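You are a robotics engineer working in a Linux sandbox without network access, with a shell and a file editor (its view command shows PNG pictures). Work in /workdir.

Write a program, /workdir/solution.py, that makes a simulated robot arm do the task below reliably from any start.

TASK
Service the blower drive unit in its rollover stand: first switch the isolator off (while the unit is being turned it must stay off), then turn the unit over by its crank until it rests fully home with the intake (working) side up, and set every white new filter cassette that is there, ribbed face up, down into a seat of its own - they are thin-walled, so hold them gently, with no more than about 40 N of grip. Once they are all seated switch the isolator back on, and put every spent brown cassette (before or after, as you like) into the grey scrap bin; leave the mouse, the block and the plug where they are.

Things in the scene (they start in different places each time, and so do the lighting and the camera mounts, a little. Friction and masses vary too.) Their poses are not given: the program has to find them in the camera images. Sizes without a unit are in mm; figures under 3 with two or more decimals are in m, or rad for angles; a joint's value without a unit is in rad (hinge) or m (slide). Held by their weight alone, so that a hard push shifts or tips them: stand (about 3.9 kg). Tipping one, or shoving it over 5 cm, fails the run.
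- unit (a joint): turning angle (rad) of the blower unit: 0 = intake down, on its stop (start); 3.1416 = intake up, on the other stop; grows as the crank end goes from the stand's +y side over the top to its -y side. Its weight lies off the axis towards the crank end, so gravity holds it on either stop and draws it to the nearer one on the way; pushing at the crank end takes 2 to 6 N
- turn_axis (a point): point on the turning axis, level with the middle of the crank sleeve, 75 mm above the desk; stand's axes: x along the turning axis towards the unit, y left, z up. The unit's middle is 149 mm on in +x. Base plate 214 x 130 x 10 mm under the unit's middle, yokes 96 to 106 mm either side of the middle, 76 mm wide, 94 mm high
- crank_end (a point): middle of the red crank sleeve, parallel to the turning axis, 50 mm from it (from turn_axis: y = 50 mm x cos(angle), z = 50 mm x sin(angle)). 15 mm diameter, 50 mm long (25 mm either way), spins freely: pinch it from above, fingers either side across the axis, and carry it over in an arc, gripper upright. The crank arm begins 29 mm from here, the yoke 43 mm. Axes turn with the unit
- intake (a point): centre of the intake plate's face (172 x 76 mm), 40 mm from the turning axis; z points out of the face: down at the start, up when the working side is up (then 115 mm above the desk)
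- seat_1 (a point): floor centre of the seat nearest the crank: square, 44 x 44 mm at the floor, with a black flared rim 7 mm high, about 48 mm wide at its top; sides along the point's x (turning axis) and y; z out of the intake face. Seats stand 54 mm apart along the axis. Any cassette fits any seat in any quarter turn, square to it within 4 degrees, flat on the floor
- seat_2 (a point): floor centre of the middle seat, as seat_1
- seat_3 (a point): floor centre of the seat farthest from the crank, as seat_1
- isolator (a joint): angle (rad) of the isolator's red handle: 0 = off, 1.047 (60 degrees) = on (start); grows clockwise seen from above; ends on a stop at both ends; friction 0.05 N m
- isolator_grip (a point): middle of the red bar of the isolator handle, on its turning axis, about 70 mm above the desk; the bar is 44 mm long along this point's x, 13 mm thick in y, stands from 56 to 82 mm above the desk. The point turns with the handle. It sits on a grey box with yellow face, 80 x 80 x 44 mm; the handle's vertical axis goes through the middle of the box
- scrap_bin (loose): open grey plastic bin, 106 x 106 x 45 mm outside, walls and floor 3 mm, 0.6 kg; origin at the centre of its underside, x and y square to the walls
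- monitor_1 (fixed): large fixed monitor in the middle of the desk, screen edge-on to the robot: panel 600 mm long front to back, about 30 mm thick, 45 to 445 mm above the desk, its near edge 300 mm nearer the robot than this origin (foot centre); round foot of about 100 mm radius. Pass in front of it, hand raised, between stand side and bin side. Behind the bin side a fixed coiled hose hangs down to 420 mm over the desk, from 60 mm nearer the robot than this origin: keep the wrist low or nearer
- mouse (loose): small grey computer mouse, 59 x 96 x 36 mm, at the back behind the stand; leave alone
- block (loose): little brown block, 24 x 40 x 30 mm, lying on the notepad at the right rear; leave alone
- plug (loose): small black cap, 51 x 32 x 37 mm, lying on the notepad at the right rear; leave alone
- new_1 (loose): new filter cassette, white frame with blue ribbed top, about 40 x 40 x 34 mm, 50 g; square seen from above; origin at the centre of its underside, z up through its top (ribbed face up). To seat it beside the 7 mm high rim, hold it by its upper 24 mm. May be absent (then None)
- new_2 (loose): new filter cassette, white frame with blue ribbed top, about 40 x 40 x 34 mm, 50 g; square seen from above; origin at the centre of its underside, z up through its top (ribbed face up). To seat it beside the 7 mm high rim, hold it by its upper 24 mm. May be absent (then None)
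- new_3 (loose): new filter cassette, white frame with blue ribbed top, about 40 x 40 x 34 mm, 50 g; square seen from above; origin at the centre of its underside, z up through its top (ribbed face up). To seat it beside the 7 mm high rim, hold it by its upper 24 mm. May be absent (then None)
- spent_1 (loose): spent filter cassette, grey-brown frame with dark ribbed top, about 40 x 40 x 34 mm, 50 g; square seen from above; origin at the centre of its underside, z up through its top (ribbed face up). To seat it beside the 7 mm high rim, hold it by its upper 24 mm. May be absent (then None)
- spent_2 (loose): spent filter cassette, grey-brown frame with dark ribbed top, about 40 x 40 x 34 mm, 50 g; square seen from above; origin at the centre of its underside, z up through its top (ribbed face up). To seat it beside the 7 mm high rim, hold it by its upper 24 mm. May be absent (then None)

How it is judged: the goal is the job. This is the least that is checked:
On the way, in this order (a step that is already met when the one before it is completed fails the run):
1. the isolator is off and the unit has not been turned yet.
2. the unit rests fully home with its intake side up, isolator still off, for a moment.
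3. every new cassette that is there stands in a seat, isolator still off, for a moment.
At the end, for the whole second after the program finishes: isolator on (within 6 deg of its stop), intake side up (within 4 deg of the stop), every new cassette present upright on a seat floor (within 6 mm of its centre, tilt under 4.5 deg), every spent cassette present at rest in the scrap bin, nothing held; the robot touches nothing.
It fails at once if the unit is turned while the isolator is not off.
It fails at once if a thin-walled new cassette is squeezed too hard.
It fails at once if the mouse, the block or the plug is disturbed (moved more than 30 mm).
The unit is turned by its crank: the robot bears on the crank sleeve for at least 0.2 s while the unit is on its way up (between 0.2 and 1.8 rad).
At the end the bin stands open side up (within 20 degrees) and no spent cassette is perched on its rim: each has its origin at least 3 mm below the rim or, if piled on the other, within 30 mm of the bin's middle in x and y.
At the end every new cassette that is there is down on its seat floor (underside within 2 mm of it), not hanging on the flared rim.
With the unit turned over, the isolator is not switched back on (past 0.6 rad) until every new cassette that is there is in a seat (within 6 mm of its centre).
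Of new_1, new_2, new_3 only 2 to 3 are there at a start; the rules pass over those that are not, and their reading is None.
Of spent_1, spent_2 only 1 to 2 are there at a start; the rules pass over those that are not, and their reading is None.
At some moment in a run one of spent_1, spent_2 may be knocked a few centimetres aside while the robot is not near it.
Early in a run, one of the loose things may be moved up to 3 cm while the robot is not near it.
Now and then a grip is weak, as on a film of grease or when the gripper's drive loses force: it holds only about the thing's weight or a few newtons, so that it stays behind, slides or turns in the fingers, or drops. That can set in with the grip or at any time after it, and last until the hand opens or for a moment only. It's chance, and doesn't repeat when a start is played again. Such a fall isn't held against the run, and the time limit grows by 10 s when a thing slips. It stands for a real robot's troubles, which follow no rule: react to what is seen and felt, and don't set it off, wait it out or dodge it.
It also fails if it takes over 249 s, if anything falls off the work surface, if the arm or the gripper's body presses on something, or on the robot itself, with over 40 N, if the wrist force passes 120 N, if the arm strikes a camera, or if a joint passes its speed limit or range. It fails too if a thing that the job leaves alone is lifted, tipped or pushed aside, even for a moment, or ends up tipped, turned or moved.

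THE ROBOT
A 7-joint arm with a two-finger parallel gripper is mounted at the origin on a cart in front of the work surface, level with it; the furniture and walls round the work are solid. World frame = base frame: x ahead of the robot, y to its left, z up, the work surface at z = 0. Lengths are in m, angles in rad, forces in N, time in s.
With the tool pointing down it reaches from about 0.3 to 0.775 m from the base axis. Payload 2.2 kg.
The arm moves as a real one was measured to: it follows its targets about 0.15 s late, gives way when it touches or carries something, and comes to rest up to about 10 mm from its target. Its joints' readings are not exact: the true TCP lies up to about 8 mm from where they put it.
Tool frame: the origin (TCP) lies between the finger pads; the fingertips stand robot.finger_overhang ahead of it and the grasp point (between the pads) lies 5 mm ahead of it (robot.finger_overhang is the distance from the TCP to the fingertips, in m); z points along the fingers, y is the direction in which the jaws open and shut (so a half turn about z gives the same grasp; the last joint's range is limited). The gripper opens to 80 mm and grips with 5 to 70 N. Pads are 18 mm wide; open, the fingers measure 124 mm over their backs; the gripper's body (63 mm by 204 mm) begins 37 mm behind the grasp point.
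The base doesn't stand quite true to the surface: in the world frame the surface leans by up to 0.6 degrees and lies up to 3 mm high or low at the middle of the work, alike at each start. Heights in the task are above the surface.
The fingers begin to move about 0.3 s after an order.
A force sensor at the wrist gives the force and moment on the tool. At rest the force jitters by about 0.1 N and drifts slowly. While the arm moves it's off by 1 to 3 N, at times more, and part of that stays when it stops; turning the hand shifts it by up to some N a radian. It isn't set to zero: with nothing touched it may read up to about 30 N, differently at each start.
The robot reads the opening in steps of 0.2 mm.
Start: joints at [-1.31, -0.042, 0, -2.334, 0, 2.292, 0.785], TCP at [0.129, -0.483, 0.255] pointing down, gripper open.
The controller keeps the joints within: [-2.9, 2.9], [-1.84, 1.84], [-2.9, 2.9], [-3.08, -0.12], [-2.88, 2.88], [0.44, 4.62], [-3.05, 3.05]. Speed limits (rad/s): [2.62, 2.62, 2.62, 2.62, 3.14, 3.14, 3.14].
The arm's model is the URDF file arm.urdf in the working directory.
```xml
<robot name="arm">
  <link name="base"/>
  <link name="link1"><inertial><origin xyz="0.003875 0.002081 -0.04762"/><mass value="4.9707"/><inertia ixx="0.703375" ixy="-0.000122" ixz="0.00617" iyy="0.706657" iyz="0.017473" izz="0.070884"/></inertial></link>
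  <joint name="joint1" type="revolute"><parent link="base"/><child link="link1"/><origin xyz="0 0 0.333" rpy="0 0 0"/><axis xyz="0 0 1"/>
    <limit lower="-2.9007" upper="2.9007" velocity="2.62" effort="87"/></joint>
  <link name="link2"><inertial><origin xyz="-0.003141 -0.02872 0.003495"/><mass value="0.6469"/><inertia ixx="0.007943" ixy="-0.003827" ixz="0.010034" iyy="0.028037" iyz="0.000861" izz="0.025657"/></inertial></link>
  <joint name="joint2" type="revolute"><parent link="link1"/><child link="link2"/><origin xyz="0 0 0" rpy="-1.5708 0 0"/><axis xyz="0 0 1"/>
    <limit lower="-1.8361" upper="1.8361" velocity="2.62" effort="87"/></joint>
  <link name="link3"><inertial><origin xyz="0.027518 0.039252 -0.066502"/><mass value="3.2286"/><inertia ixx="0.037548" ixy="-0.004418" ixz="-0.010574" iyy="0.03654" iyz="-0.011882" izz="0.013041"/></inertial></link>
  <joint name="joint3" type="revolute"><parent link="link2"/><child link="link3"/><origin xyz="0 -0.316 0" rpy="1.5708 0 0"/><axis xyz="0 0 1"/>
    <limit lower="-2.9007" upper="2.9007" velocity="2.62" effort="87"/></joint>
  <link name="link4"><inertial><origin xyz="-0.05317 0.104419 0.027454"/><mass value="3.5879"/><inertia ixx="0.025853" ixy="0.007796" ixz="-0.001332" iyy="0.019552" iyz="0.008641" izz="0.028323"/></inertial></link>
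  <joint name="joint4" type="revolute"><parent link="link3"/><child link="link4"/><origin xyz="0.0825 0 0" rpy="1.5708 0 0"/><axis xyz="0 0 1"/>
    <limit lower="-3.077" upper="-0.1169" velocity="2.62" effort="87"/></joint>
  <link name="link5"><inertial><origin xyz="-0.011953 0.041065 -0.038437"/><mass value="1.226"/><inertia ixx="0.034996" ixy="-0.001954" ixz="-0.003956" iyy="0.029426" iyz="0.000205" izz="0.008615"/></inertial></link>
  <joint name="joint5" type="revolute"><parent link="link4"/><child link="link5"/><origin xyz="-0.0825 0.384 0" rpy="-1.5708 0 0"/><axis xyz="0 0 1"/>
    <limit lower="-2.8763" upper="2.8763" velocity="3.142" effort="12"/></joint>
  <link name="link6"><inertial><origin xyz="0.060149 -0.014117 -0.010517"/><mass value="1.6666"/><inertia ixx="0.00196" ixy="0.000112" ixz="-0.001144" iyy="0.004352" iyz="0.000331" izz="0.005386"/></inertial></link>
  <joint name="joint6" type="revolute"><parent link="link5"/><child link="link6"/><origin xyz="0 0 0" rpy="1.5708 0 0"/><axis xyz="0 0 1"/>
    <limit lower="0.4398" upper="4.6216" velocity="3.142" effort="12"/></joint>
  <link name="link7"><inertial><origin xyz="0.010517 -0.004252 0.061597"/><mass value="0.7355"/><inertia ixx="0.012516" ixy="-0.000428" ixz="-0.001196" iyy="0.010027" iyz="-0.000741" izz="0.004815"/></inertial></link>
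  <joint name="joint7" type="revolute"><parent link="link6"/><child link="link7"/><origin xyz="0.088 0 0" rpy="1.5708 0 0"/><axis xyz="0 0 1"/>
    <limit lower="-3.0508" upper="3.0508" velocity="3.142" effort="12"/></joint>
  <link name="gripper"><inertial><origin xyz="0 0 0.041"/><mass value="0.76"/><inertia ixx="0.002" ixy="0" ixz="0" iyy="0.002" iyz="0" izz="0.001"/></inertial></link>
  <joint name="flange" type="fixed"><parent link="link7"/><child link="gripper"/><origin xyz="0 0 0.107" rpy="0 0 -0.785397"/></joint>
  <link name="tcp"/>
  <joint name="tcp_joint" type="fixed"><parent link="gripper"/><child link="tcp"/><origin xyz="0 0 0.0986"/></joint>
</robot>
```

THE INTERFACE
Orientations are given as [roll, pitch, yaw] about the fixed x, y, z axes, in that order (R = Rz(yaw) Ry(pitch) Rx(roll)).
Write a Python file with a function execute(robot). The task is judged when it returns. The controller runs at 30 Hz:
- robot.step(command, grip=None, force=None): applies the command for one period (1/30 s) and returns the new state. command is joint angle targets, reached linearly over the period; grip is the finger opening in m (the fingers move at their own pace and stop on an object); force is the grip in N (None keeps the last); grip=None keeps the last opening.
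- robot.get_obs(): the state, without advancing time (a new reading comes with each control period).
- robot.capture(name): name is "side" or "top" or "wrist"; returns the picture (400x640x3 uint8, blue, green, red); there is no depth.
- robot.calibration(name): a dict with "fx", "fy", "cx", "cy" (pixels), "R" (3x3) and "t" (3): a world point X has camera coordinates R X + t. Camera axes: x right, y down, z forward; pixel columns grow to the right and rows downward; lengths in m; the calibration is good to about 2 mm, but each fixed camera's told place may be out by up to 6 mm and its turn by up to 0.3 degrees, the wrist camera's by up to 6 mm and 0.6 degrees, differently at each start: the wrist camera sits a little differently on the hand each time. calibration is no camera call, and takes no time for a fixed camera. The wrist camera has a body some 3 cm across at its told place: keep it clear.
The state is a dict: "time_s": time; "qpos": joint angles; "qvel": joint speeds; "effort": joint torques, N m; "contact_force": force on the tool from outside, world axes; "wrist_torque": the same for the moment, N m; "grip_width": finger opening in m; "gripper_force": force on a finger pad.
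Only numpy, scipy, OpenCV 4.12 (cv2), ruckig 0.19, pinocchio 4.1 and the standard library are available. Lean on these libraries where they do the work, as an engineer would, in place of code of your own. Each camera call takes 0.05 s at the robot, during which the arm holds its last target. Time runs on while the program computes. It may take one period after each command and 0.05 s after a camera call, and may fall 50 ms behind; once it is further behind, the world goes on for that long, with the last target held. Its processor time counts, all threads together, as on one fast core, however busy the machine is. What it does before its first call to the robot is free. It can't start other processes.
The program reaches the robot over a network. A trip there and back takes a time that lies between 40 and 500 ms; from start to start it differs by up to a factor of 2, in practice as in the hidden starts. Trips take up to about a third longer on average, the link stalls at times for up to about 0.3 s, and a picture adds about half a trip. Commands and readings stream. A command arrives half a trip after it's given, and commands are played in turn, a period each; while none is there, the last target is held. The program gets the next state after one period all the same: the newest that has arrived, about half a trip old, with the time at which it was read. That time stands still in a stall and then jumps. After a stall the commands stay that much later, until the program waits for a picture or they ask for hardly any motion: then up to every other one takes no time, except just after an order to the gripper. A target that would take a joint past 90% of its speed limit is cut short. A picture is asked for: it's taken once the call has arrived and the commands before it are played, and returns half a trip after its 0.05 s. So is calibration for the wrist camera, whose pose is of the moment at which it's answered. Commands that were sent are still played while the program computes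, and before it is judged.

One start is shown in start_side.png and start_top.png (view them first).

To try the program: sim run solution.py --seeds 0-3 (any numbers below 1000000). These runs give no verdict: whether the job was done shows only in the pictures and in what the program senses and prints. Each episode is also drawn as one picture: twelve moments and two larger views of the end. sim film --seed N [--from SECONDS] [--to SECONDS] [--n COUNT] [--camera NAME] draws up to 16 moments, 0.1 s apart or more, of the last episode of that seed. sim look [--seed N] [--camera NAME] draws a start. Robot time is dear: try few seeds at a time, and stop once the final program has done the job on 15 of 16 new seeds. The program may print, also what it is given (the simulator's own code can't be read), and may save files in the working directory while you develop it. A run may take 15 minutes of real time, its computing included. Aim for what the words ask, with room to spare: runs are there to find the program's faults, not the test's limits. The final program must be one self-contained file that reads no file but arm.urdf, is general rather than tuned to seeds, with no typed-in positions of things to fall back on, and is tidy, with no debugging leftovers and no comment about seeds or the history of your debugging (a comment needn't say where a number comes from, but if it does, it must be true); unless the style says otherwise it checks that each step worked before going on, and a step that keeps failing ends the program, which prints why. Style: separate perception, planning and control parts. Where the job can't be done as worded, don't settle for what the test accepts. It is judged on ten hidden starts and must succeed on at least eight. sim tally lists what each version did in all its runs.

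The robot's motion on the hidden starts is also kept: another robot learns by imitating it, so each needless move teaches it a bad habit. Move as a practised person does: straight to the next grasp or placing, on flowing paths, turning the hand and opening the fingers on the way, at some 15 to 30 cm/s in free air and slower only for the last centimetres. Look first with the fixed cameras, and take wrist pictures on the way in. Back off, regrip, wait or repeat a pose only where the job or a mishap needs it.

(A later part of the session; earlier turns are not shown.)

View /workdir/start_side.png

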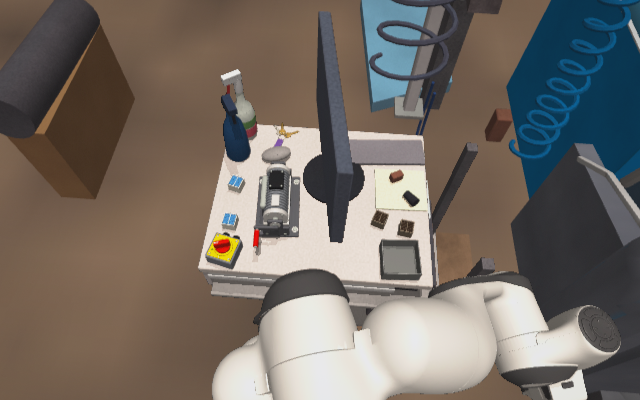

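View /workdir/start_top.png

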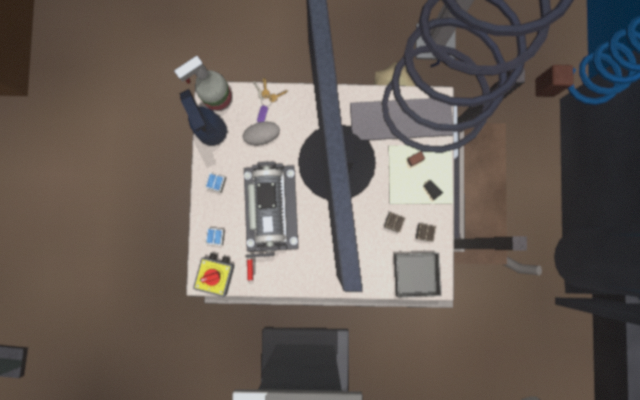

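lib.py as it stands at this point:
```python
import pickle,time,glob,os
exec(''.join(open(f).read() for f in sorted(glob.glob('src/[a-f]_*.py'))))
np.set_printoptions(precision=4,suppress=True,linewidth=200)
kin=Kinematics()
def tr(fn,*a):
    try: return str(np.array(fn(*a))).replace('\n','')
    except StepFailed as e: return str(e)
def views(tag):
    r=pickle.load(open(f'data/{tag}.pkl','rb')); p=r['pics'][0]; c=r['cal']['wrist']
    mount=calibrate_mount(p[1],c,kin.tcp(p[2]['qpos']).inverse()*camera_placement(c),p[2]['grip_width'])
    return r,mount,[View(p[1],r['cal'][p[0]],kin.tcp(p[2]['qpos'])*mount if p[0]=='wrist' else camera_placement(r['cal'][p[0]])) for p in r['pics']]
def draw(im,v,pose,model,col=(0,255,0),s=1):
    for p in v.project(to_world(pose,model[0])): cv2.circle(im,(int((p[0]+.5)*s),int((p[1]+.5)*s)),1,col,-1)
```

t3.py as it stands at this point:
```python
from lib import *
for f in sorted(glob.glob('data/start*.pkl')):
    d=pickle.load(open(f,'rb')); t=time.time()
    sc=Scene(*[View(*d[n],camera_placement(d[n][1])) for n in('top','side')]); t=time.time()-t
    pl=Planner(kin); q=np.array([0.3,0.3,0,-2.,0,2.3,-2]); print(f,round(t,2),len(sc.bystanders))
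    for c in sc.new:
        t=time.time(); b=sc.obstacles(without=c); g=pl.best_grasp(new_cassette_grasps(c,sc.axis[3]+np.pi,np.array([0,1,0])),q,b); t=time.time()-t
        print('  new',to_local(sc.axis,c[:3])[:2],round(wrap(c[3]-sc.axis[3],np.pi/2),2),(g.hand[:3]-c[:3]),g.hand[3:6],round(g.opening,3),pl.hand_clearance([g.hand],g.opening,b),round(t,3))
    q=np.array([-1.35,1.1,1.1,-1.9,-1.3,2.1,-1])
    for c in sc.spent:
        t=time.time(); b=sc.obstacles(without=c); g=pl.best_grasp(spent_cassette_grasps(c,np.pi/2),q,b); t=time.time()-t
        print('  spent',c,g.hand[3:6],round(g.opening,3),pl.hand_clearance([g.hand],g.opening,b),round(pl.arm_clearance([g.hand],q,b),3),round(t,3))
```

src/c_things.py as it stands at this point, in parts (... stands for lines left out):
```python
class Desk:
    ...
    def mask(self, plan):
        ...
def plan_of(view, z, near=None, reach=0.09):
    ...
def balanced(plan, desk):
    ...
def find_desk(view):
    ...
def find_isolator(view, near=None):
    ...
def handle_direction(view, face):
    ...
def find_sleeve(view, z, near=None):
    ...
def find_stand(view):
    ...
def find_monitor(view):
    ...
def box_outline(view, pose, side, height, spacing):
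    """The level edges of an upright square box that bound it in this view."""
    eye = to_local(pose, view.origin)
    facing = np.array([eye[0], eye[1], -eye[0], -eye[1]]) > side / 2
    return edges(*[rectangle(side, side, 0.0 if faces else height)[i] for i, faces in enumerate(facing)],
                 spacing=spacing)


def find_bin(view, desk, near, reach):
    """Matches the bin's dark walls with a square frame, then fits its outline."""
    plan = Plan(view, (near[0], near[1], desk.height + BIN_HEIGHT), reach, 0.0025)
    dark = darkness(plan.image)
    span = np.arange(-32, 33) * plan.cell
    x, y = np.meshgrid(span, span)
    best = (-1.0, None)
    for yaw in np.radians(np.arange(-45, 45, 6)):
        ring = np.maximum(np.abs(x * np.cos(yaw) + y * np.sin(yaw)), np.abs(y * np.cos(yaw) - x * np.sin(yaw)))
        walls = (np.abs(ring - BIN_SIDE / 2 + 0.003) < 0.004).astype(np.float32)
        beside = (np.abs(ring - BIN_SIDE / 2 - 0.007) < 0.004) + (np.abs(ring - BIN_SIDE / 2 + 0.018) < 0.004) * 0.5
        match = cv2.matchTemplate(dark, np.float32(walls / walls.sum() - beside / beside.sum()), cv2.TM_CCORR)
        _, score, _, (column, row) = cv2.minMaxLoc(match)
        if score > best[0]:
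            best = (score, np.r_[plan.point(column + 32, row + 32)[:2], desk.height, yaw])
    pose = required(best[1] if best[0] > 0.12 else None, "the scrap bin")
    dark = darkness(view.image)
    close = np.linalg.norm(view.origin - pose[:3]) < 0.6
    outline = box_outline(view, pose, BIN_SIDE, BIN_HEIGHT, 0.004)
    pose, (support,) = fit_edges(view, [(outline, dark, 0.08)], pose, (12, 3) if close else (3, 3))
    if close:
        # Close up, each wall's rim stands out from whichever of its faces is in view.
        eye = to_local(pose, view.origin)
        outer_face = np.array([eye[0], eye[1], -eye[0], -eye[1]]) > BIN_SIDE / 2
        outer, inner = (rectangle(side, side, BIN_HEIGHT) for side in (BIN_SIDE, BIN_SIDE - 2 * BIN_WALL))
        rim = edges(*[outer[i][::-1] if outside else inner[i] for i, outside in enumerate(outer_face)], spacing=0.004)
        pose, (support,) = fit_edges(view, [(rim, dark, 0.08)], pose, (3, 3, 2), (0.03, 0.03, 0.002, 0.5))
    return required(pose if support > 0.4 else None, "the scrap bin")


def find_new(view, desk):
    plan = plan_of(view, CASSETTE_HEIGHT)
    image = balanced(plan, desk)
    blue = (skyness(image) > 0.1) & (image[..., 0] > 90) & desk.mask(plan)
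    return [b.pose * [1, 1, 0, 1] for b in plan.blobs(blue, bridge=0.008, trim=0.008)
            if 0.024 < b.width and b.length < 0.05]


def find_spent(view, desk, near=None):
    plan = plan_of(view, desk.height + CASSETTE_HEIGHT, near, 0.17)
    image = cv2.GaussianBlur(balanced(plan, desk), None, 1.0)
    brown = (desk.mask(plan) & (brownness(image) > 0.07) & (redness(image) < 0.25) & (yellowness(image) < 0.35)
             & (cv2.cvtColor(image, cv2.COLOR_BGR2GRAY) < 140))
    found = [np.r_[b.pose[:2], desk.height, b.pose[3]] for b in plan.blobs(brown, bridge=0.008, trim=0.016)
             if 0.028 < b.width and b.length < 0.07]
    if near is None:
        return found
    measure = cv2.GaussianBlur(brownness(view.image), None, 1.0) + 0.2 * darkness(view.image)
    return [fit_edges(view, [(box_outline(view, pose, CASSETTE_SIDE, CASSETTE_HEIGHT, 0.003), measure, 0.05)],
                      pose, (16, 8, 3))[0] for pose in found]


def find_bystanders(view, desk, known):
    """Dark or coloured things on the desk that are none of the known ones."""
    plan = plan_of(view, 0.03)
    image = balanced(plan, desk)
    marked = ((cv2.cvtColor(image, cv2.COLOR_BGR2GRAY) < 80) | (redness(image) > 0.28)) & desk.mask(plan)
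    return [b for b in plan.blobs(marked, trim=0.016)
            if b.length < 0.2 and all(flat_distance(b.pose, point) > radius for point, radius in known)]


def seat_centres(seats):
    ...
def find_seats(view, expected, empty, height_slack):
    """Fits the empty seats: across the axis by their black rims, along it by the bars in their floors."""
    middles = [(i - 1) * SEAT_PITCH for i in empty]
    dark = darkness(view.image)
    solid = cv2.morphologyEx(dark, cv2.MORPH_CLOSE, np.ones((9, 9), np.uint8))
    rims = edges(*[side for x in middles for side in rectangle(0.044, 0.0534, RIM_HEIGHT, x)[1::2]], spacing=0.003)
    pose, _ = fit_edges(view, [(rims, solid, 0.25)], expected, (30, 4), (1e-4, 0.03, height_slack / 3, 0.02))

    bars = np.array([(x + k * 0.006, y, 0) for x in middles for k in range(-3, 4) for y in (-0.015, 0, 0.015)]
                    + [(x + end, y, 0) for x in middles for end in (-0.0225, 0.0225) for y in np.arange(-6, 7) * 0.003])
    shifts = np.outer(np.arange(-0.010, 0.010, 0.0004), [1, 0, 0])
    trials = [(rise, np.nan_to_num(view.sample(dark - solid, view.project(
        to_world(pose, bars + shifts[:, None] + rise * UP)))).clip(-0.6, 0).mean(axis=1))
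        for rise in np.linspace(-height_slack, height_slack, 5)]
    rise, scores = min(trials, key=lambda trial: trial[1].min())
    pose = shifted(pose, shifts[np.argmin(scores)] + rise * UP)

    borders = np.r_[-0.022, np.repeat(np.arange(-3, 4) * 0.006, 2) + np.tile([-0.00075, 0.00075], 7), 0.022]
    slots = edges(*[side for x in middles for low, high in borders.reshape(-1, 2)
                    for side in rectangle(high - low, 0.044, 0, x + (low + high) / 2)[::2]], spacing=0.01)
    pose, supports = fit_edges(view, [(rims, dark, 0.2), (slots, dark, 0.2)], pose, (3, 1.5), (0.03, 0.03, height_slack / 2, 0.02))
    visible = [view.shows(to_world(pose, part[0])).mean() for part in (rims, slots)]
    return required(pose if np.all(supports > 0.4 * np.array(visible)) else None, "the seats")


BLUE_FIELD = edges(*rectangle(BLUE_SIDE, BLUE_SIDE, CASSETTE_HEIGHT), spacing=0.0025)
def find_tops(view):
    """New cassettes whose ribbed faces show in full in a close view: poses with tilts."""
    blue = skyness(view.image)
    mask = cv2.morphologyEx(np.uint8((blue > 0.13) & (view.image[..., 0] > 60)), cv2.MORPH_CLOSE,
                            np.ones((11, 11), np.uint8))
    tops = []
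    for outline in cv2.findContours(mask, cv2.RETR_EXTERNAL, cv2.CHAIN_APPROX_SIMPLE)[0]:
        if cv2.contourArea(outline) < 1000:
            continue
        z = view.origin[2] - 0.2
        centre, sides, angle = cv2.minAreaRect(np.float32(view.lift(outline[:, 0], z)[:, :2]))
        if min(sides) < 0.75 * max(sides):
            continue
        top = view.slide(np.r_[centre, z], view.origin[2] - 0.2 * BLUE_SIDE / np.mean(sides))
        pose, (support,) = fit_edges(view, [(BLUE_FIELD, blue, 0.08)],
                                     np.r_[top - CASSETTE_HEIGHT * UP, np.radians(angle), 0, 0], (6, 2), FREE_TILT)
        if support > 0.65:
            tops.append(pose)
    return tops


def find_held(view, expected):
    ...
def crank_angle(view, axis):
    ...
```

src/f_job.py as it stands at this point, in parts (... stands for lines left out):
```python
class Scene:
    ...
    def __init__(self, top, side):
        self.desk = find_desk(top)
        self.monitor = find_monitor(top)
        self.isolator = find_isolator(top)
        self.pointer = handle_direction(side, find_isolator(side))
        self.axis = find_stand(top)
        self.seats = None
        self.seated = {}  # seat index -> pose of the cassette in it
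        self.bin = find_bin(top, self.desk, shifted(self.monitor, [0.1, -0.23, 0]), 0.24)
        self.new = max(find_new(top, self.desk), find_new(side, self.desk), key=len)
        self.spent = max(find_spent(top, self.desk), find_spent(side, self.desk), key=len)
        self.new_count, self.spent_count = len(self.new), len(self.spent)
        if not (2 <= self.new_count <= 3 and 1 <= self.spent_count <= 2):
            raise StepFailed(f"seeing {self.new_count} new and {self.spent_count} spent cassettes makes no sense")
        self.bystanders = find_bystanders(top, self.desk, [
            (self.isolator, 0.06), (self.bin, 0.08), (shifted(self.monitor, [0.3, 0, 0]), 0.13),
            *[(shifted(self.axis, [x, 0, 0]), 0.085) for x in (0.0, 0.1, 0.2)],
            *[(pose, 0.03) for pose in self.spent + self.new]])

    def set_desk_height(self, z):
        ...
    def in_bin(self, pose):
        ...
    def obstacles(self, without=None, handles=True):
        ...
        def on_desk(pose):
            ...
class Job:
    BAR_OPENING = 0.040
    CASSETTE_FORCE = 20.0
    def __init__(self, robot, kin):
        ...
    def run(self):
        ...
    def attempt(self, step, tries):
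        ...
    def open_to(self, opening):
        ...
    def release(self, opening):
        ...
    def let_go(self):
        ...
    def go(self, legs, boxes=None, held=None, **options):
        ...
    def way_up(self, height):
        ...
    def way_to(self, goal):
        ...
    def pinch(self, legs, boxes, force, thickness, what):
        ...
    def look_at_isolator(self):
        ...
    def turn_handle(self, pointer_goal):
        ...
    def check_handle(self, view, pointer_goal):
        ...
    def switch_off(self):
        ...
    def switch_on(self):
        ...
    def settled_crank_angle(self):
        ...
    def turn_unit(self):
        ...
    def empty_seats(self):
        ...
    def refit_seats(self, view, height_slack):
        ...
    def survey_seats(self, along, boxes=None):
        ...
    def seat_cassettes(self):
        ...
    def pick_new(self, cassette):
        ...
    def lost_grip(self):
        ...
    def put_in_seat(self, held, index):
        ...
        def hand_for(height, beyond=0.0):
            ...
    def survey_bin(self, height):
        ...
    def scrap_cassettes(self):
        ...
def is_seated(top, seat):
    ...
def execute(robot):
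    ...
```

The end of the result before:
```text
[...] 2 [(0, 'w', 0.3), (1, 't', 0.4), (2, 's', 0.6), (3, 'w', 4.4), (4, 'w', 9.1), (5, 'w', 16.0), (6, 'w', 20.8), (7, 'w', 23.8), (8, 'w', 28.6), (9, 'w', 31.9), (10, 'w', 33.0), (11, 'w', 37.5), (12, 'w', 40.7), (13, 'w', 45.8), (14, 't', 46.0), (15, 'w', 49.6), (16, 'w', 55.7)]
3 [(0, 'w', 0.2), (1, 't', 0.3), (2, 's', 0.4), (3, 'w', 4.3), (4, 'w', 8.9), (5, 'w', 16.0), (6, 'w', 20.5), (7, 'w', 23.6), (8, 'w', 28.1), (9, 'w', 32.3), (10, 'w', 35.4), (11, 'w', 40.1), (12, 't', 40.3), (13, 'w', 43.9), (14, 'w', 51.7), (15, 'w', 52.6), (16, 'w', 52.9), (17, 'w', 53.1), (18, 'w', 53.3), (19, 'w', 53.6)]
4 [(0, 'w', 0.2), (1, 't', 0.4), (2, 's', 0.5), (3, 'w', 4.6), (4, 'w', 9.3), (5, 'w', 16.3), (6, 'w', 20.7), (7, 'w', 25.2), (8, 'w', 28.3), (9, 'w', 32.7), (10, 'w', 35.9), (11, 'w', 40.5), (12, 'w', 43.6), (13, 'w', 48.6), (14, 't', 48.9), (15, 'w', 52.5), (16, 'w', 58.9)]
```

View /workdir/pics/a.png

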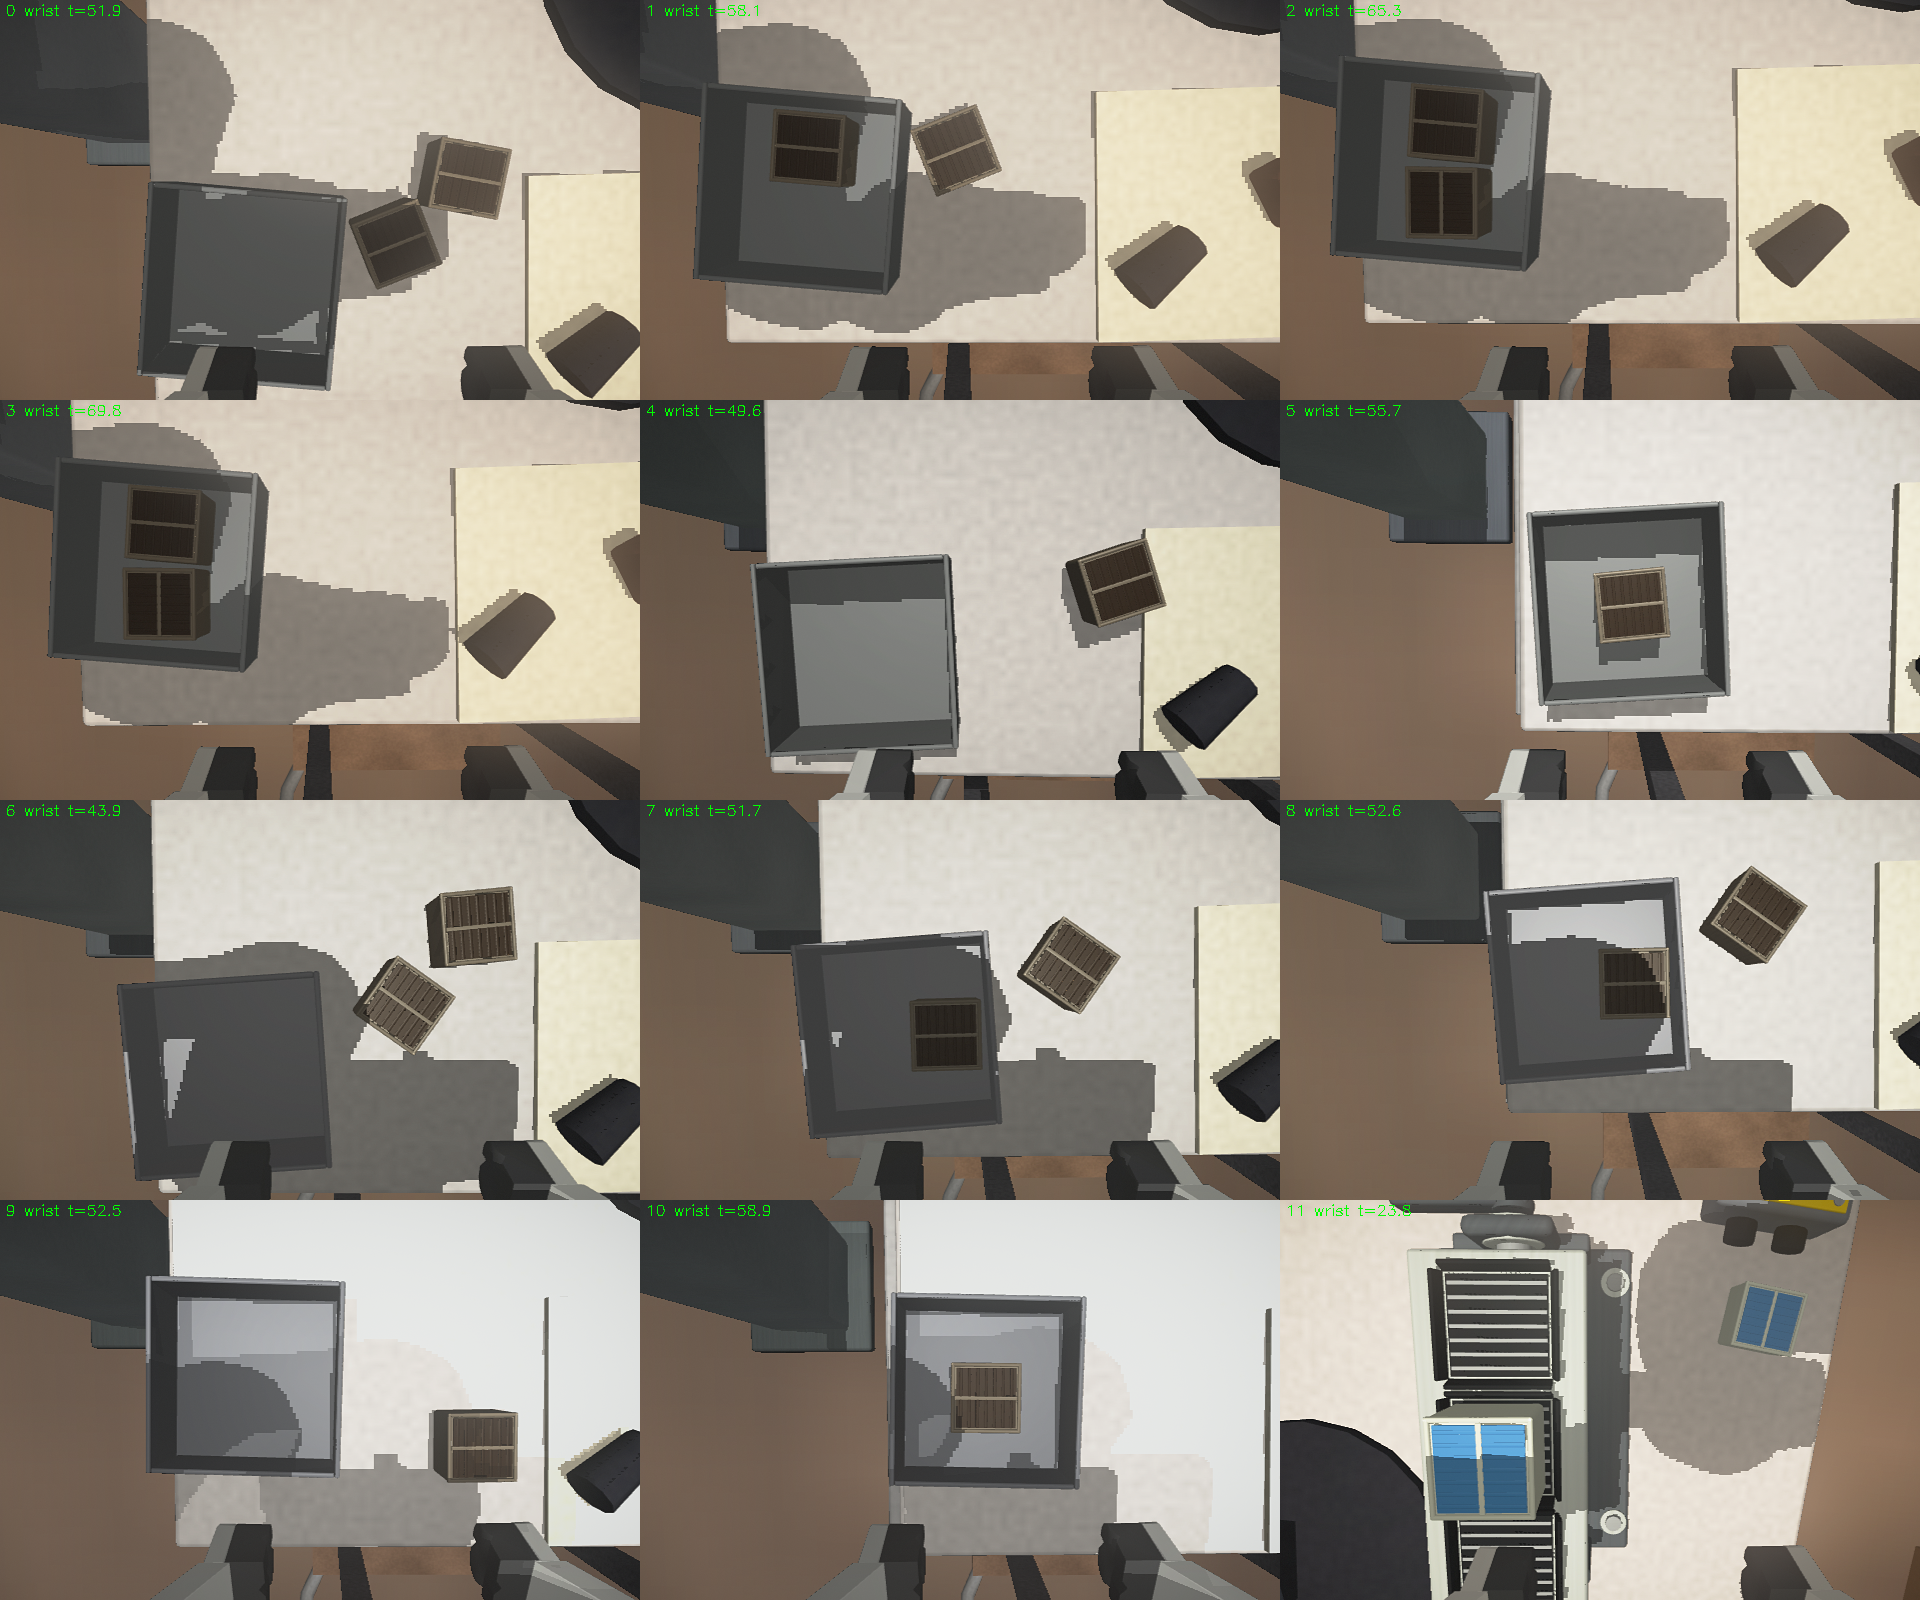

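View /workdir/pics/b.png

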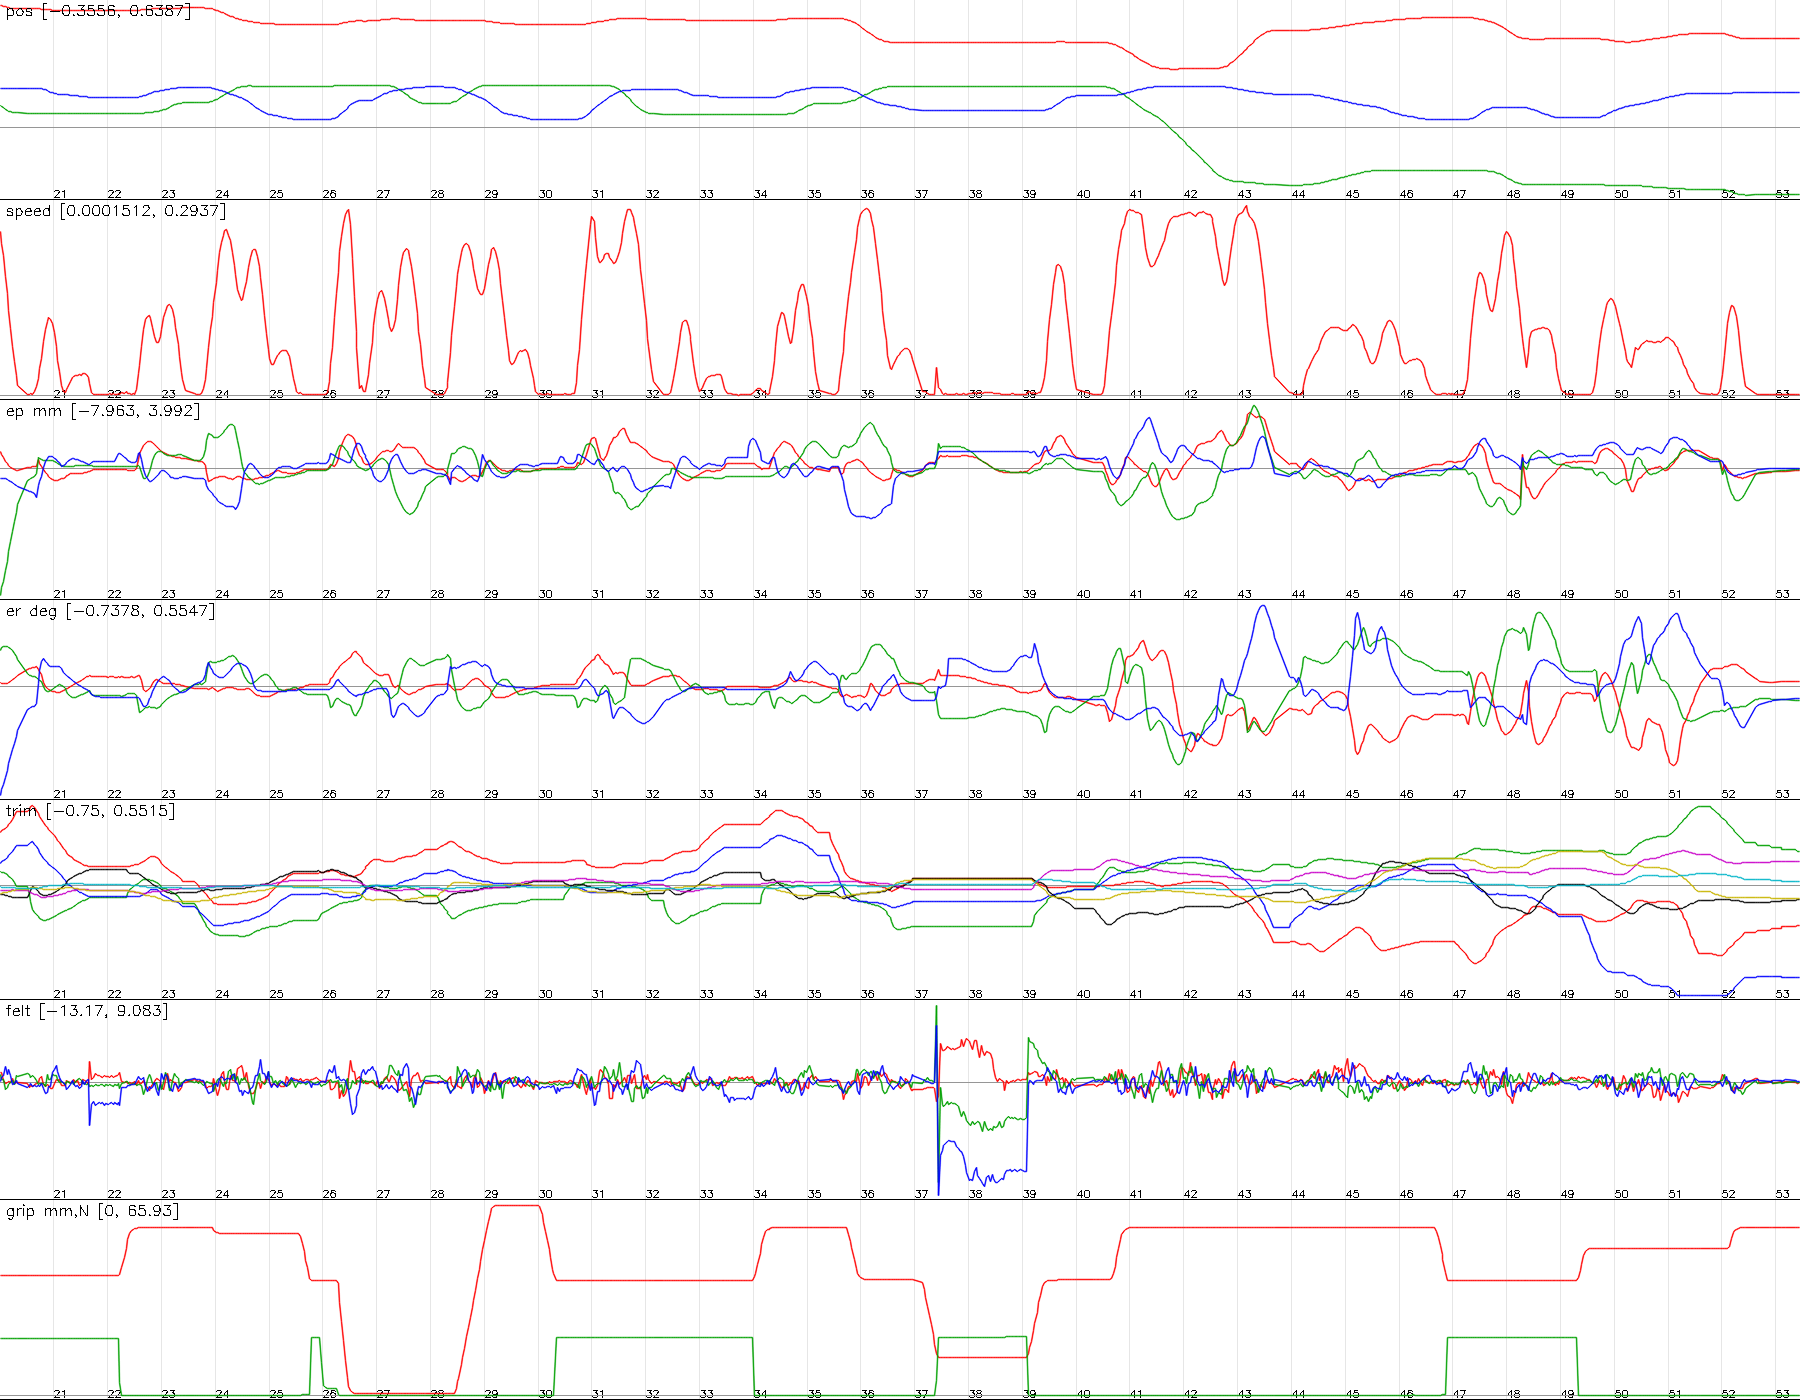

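```bash
cd /workdir; python - <<'E'
def rep(a,b):
    global s
    assert a in s,a
    s=s.replace(a,b)
s=open('src/c_things.py').read()
# bin
a=s.index("def find_bin("); b=s.index("def find_new(")
s=s[:a]+'''def square_rings(cell, half, yaw):
    """Coordinates (u, v) turned by yaw on a template reaching `half` either way, and max(|u|, |v|)."""
    span = np.arange(-round(half / cell), round(half / cell) + 1) * cell
    x, y = np.meshgrid(span, span)
    u, v = x * np.cos(yaw) + y * np.sin(yaw), y * np.cos(yaw) - x * np.sin(yaw)
    return u, v, np.maximum(np.abs(u), np.abs(v))


def contrast_map(measure, high, low):
    """At each pixel, the measure's mean under one template less its mean under another."""
    return cv2.filter2D(measure, -1, np.float32(high / high.sum() - low / low.sum()))


def find_bin(view, near):
    """Matches the bin's dark walls with a square frame, then fits its outline."""
    plan = Plan(view, (near[0], near[1], BIN_HEIGHT), 0.2, 0.0025)
    dark = darkness(plan.image)
    best = (-1.0, None)
    for yaw in np.radians(np.arange(-45, 45, 6)):
        ring = square_rings(plan.cell, 0.08, yaw)[2] - BIN_SIDE / 2
        beside = (np.abs(ring - 0.007) < 0.004) + 0.5 * (np.abs(ring + 0.018) < 0.004)
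        _, score, _, pixel = cv2.minMaxLoc(contrast_map(dark, np.abs(ring + 0.003) < 0.004, beside))
        if score > best[0]:
            best = (score, np.r_[plan.point(*pixel)[:2], 0.0, yaw])
    return fit_bin(view, required(best[1] if best[0] > 0.12 else None, "the scrap bin"), (3, 3))


def fit_bin(view, pose, reaches):
    outline = box_outline(view, pose, BIN_SIDE, BIN_HEIGHT, 0.004)
    measure = darkness(view.image) - brownness(view.image)  # it may stand out against the brown floor
    pose, (support,) = fit_edges(view, [(outline, measure, 0.08)], pose, reaches, (0.01, 0.01, 1e-5, 0.1))
    return required(pose if support > 0.3 else None, "the scrap bin")


'''+s[b:]
a=s.index("def find_spent("); b=s.index("def find_bystanders(")
s=s[:a]+'''def brown_mask(plan, desk):
    image = cv2.GaussianBlur(balanced(plan, desk), None, 1.0)
    return ((brownness(image) > 0.07) & (redness(image) < 0.25) & (yellowness(image) < 0.35)
            & (cv2.cvtColor(image, cv2.COLOR_BGR2GRAY) < 150))


def find_spent(view, desk):
    """From afar: squarish brown patches of a cassette's size."""
    plan = plan_of(view, CASSETTE_HEIGHT)
    found = []
    for blob in plan.blobs(brown_mask(plan, desk) & desk.mask(plan), bridge=0.004, trim=0.016):
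        if 0.031 < blob.width and blob.length < 0.062 and blob.length < 1.45 * blob.width:
            found.append(blob.pose * [1, 1, 0, 1])
        elif 0.031 < blob.width and 0.075 < blob.length < 0.125 and blob.area < 0.0055:  # two that touch
            found += [shifted(blob.pose * [1, 1, 0, 1], [end * (blob.length / 2 - 0.024), 0, 0]) for end in (-1, 1)]
    return found


PANELS = edges(*[side for x in (-0.009, 0.009) for side in rectangle(0.016, BLUE_SIDE, CASSETTE_HEIGHT, x)],
               spacing=0.002)


def find_spent_tops(view, desk, near):
    """Close up: upright spent cassettes, told by the two dark panels in their paler frames."""
    plan = Plan(view, (near[0], near[1], desk.height + CASSETTE_HEIGHT), 0.18, 0.0012)
    brown = cv2.morphologyEx(np.uint8(brown_mask(plan, desk)), cv2.MORPH_CLOSE, plan.disc(0.006))
    roomy = cv2.erode(brown, plan.disc(0.026)) & desk.mask(plan)
    dark, dark_view = darkness(plan.image), darkness(view.image)
    yaws = np.radians(np.arange(0, 180, 6))
    tops = []
    for outline in cv2.findContours(roomy, cv2.RETR_EXTERNAL, cv2.CHAIN_APPROX_SIMPLE)[0]:
        left, top, columns, rows = cv2.boundingRect(outline)
        left, top = max(left - 25, 0), max(top - 25, 0)
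        window = np.s_[top:top + rows + 50, left:left + columns + 50]
        scores = []
        for yaw in yaws:
            u, v, ring = square_rings(plan.cell, 0.029, yaw)
            bar = contrast_map(dark[window], (np.abs(np.abs(u) - 0.004) < 0.0015) & (np.abs(v) < 0.015),
                               (np.abs(u) < 0.001) & (np.abs(v) < 0.015))
            frame = contrast_map(dark[window], np.abs(ring - 0.015) < 0.0012, np.abs(ring - 0.0187) < 0.0012)
            scores.append(np.minimum(bar, frame) * roomy[window])
        scores = np.array(scores)
        while scores.max() > 0.06:
            turn, row, column = np.unravel_index(np.argmax(scores), scores.shape)
            scores[:, max(row - 20, 0):row + 21, max(column - 20, 0):column + 21] = 0
            guess = np.r_[plan.point(left + column, top + row)[:2], desk.height, yaws[turn]]
            pose, (support,) = fit_edges(view, [(PANELS, dark_view, 0.1)], guess, (3, 2), (0.01, 0.01, 0.004, 0.2))
            print("    panels", np.round(pose, 4), round(support, 2))
            if support > 0.6:
                tops.append(pose)
    return tops


def find_brown_boxes(view, desk, near):
    """Close up: whatever is brown and has a cassette's outline, as one lying on its side has."""
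    plan = Plan(view, (near[0], near[1], desk.height + CASSETTE_HEIGHT), 0.18, 0.0012)
    measure = cv2.GaussianBlur(brownness(view.image), None, 1.0) + 0.2 * darkness(view.image)
    found = []
    for blob in plan.blobs(brown_mask(plan, desk) & desk.mask(plan), bridge=0.008, trim=0.016):
        if 0.03 < blob.width and blob.length < 0.068:
            guess = np.r_[blob.pose[:2], desk.height, blob.pose[3]]
            outline = box_outline(view, guess, 0.038, 0.038, 0.003)
            found.append(fit_edges(view, [(outline, measure, 0.05)], guess, (16, 8, 3))[0])
    return found


'''+s[b:]
# seats
a=s.index("    bars = np.array("); b=s.index("    borders = np.r_")
s=s[:a]+'''    floor = [(k * 0.006, 1) for k in range(-3, 4)] + [(k * 0.006 + 0.003, -1) for k in range(-3, 3)]
    floor += [(end * x, sign) for end in (-1, 1) for x, sign in ((0.0204, -1), (0.0225, 1))] * 2
    rim = [(end * x, sign) for end in (-1, 1) for x, sign in ((0.019, -1), (0.021, -1), (0.0255, 1), (0.027, 1))]
    marks = np.array([(middle + x, y, z, sign) for middle in middles for row, ys, z in
                      ((floor, (-0.015, 0, 0.015), 0), (rim, (-0.025, 0.025) * 2, RIM_HEIGHT / 2))
                      for x, sign in row for y in ys])
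    shifts = np.array(list(itertools.product(np.arange(-0.009, 0.009, 0.0004), [0],
                                             np.linspace(-height_slack, height_slack, 5))))
    pale = np.clip(cv2.blur(dark, (15, 15)) - dark, -0.35, 0.35)
    scores = np.nan_to_num(view.sample(pale, view.project(to_world(pose, marks[:, :3] + shifts[:, None])))) @ marks[:, 3]
    k = np.argmax(scores); print("    margin", shifts[k], round(scores[np.abs(shifts[:, 0] - shifts[k, 0]) > 0.003].max() / scores[k], 2))
    pose = shifted(pose, shifts[np.argmax(scores * (1 - 0.1 * np.abs(shifts[:, 0]) / 0.006))])

'''+s[b:]
rep('''        if cv2.contourArea(outline) < 1000:
            continue''','''        if cv2.contourArea(outline) < 1000 or outline.min() < 1 or np.any(outline + 2 > mask.shape[::-1]):
            continue''')
open('src/c_things.py','w').write(s)
s=open('src/f_job.py').read()
rep("find_bin(top, self.desk, shifted(self.monitor, [0.1, -0.23, 0]), 0.24)","find_bin(top, shifted(self.monitor, [0.05, -0.21, 0]))")
open('src/f_job.py','w').write(s)
E
cat > t5.py <<'E'
from lib import *
S={1:[.6056,.0752,.1257,.09],2:[.5981,.0726,.1254,.06],3:[.609,.0705,.1256,.0535],4:[.603,.0749,.1257,.0211]}
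E={1:{5:[0,1,2],7:[0,2],9:[0,2],11:[0,2],6:[0,1,2],12:[0,2]},2:{5:[0,1,2],7:[0,1],9:[0],6:[0,1,2],8:[0,1],11:[0]},3:{5:[0,1,2],7:[0,2],8:[0,2],9:[0,2]},4:{5:[0,1,2],8:[0,1],10:[0],11:[0]}}
for s in (1,2,3,4):
    r,mount,V=views(f'r2_{s}'); sc=Scene(V[1],V[2]); sc.desk.height=.009; print('SEED',s,sc.bin,np.array(sc.spent).ravel())
    for i,e in E[s].items():
        v=V[i]
        if r['pics'][i][2]['gripper_force']>5:
            v=copy.copy(v); v.image=v.image[:265]
        print(i,tr(find_seats,v,np.array(S[s])+[.002,.002,0,0],e,.003))
    for i,(v,p) in enumerate(zip(V,r['pics'])):
        if p[0]=='top' and i>2: print('top',find_spent(v,sc.desk),tr(find_bin,v,sc.bin))
        if p[0]=='wrist' and i>2 and v.origin[1]<-.1 and i<21 and not(s==3 and i>15):
            t=time.time(); T=find_spent_tops(v,sc.desk,(.52,-.28)); t=time.time()-t
            print(i,round(t,3),len(T),tr(fit_bin,v,sc.bin+[0,0,.009,0],(24,8,3)),np.array(find_brown_boxes(v,sc.desk,(.52,-.28))).round(3).tolist())
E
python t5.py; python t3.py | grep -v new
```

```text
SEED 1 [ 0.4435 -0.2727 -0.     -0.0881] [ 0.5687 -0.2148  0.      1.4056  0.5413 -0.2951  0.      1.249 ]
    margin [-0.0022  0.      0.0015] 0.31
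5 [0.6056 0.0752 0.1257 0.09  ]
    margin [-0.0018  0.      0.0015] 0.57
7 [0.6058 0.0754 0.1256 0.0898]
    margin [-0.0022  0.      0.0015] 0.65
9 [0.6057 0.0754 0.1257 0.0899]
    margin [-0.0018  0.      0.    ] 0.61
11 [0.6057 0.0754 0.1256 0.0895]
    margin [-0.0038  0.      0.0015] 0.39
6 [0.6038 0.0756 0.127  0.0984]
    margin [-0.0018  0.     -0.0015] 0.52
12 [0.6059 0.0761 0.1228 0.0997]
top [array([ 0.569 , -0.215 ,  0.    , -1.5708]), array([ 0.5294, -0.2514,  0.    , -1.212 ])] [ 0.4432 -0.2728 -0.     -0.0703]
    panels [ 0.5797 -0.2316  0.0084  1.3881] 0.76
    panels [ 0.5373 -0.2693  0.0104  1.0632] 0.19
    panels [ 0.5371 -0.2681  0.0079  1.9529] 1.0
    panels [ 0.5741 -0.2298  0.0142  1.4821] 0.58
16 0.344 2 [ 0.4522 -0.2816  0.009  -0.0905] [[0.576, -0.231, 0.009, -0.176], [0.537, -0.268, 0.009, 0.383], [0.649, -0.326, 0.009, 0.642]]
    panels [ 0.4548 -0.2671  0.0094  1.4774] 1.0
    panels [ 0.5396 -0.2676  0.0101  1.9473] 0.78
17 0.379 2 [ 0.4516 -0.2903  0.009  -0.0889] [[0.455, -0.267, 0.009, -0.101], [0.537, -0.269, 0.009, -1.204], [0.649, -0.329, 0.009, 0.83]]
    panels [ 0.4548 -0.2671  0.0093  1.4774] 1.0
    panels [ 0.4516 -0.3109  0.0108 -0.0252] 1.0
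    panels [ 0.4516 -0.3109  0.011  -0.0253] 1.0
    panels [ 0.4548 -0.2671  0.0093  1.4774] 1.0
18 0.376 4 [ 0.4532 -0.2727  0.009  -0.0843] [[0.649, -0.33, 0.009, 0.828]]
    panels [ 0.4547 -0.2671  0.0092  1.4781] 1.0
    panels [ 0.4515 -0.3108  0.0108 -0.0225] 1.0
    panels [ 0.4515 -0.3108  0.0108 -0.0224] 1.0
    panels [ 0.4547 -0.2671  0.0092  1.4781] 1.0
19 0.382 4 [ 0.453  -0.2733  0.009  -0.077 ] [[0.642, -0.325, 0.009, 0.894]]
    panels [ 0.4545 -0.2675  0.0099  1.4771] 1.0
    panels [ 0.4516 -0.3042  0.0121 -0.0308] 0.66
    panels [ 0.4512 -0.3112  0.0115 -0.0263] 1.0
20 0.362 3 [ 0.4528 -0.273   0.009  -0.0879] [[0.636, -0.318, 0.009, 0.968]]
SEED 2 [ 0.4553 -0.2957 -0.      0.0613] [ 0.5729 -0.2243  0.      1.3521]
    margin [-0.0022  0.      0.0015] 0.37
5 [0.5981 0.0726 0.1254 0.0605]
    margin [-0.0022  0.      0.0015] 0.37
7 [0.598  0.0723 0.1241 0.0591]
    margin [-0.0018  0.     -0.0015] 0.5
9 [0.5981 0.0726 0.1235 0.0617]
    margin [-0.0022  0.      0.0015] 0.3
6 [0.5979 0.0721 0.1242 0.062 ]
    margin [-0.0018  0.      0.    ] 0.34
8 [0.5981 0.073  0.1238 0.0665]
    margin [-0.0014  0.     -0.003 ] 0.53
11 [0.5986 0.073  0.1222 0.0651]
top [array([ 0.6013, -0.2549,  0.    , -1.249 ])] [ 0.4553 -0.2957 -0.      0.0616]
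    panels [ 0.6008 -0.2632  0.007   1.9004] 1.0
15 0.132 1 [ 0.4576 -0.3068  0.009   0.0524] [[0.6, -0.263, 0.009, 0.332]]
    panels [ 0.4552 -0.3052  0.0088  1.6766] 1.0
16 0.112 1 [ 0.4505 -0.3073  0.009   0.0659] [[0.456, -0.303, 0.009, -1.465]]
SEED 3 [ 0.4386 -0.3034 -0.      0.0785] [ 0.571  -0.237   0.     -1.5708  0.5621 -0.3095  0.     -1.3258]
    margin [-0.0022  0.      0.0015] 0.31
5 [0.609  0.0705 0.1256 0.0535]
    margin [-0.0022  0.      0.    ] 0.53
7 [0.6088 0.0706 0.1254 0.0546]
    margin [-0.0018  0.      0.    ] 0.48
8 [0.6092 0.0708 0.1245 0.0612]
    margin [-0.0014  0.     -0.003 ] 0.54
9 [0.6092 0.0709 0.122  0.0627]
top [array([ 0.573 , -0.221 ,  0.    , -1.5708]), array([ 0.5342, -0.2648,  0.    ,  0.9828])] [ 0.4386 -0.3034 -0.      0.0775]
    panels [ 0.5745 -0.2245  0.0115  1.6732] 0.96
    panels [ 0.5335 -0.2615  0.0074  2.5288] 0.6
    panels [ 0.5387 -0.2689  0.0095  0.9636] 0.89
    panels [ 0.5625 -0.2284  0.0065  0.3975] 0.41
13 0.24 2 [ 0.4396 -0.3048  0.009   0.0672] [[0.574, -0.225, 0.009, 0.105], [0.536, -0.267, 0.009, -0.609]]
    panels [ 0.5349 -0.2682  0.0138  0.9659] 0.95
    panels [ 0.465  -0.3065  0.0103  1.5896] 1.0
14 0.259 2 [ 0.4393 -0.3054  0.009   0.0708] [[0.535, -0.268, 0.009, -0.605], [0.465, -0.307, 0.009, -1.55]]
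    panels [ 0.5371 -0.2697  0.0087  0.9675] 0.93
    panels [ 0.4646 -0.3064  0.0091  1.5964] 0.88
15 0.21 2 [ 0.4385 -0.3057  0.009   0.0729] [[0.534, -0.269, 0.009, 0.968], [0.464, -0.306, 0.009, -1.577]]
SEED 4 [ 0.4307 -0.2692 -0.     -0.0292] [ 0.564  -0.309   0.     -1.5708]
    margin [-0.0022  0.      0.0015] 0.34
5 [0.603  0.0749 0.1257 0.021 ]
    margin [-0.0022  0.      0.    ] 0.36
8 [0.6028 0.0745 0.1241 0.0195]
    margin [-0.0022  0.      0.    ] 0.46
10 [0.6029 0.0748 0.1237 0.0226]
    margin [-0.0014  0.     -0.003 ] 0.54
11 [0.6033 0.0755 0.1224 0.0288]
top [array([ 0.563 , -0.309 ,  0.    , -1.5708])] [ 0.4307 -0.2693 -0.     -0.032 ]
    panels [ 0.5714 -0.3193  0.0153  1.5782] 0.95
15 0.183 1 [ 0.4402 -0.281   0.009  -0.0275] [[0.573, -0.321, 0.009, 0.013]]
    panels [ 0.4396 -0.2843  0.0089  1.559 ] 0.96
16 0.173 1 [ 0.4388 -0.2807  0.009  -0.0246] [[0.439, -0.284, 0.009, -1.564]]
data/start0.pkl 0.24 7
  spent [ 0.5626 -0.2262  0.      1.249 ] [0.    0.3   1.249] 0.058 [0.0053] 0.034 0.003
data/start1.pkl 0.19 6
  spent [ 0.5689 -0.2145  0.      1.3521] [0.     0.3    1.3521] 0.058 [0.0092] 0.033 0.004
  spent [ 0.5413 -0.2951  0.      1.249 ] [0.     0.3    2.8198] 0.058 [0.0116] 0.069 0.01
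data/start2.pkl 0.13 7
  spent [ 0.5727 -0.2245  0.      1.3734] [0.     0.15   1.3734] 0.058 [0.0087] 0.017 0.003
data/start3.pkl 0.14 5
  spent [ 0.5698 -0.2366  0.     -1.4289] [0.     0.3    1.7127] 0.058 [0.0099] 0.046 0.002
  spent [ 0.5619 -0.3098  0.     -1.3258] [0.     0.3    1.8158] 0.058 [0.0085] 0.067 0.002
data/start4.pkl 0.12 5
  spent [ 0.563  -0.309   0.     -1.5708] [0.     0.3    1.5708] 0.058 [0.0107] 0.068 0.002
Traceback (most recent call last):
  File "/workdir/t3.py", line 4, in <module>
    sc=Scene(*[View(*d[n],camera_placement(d[n][1])) for n in('top','side')]); t=time.time()-t
  File "<string>", line 1091, in __init__
lib.StepFailed: seeing 2 new and 3 spent cassettes makes no sense
```

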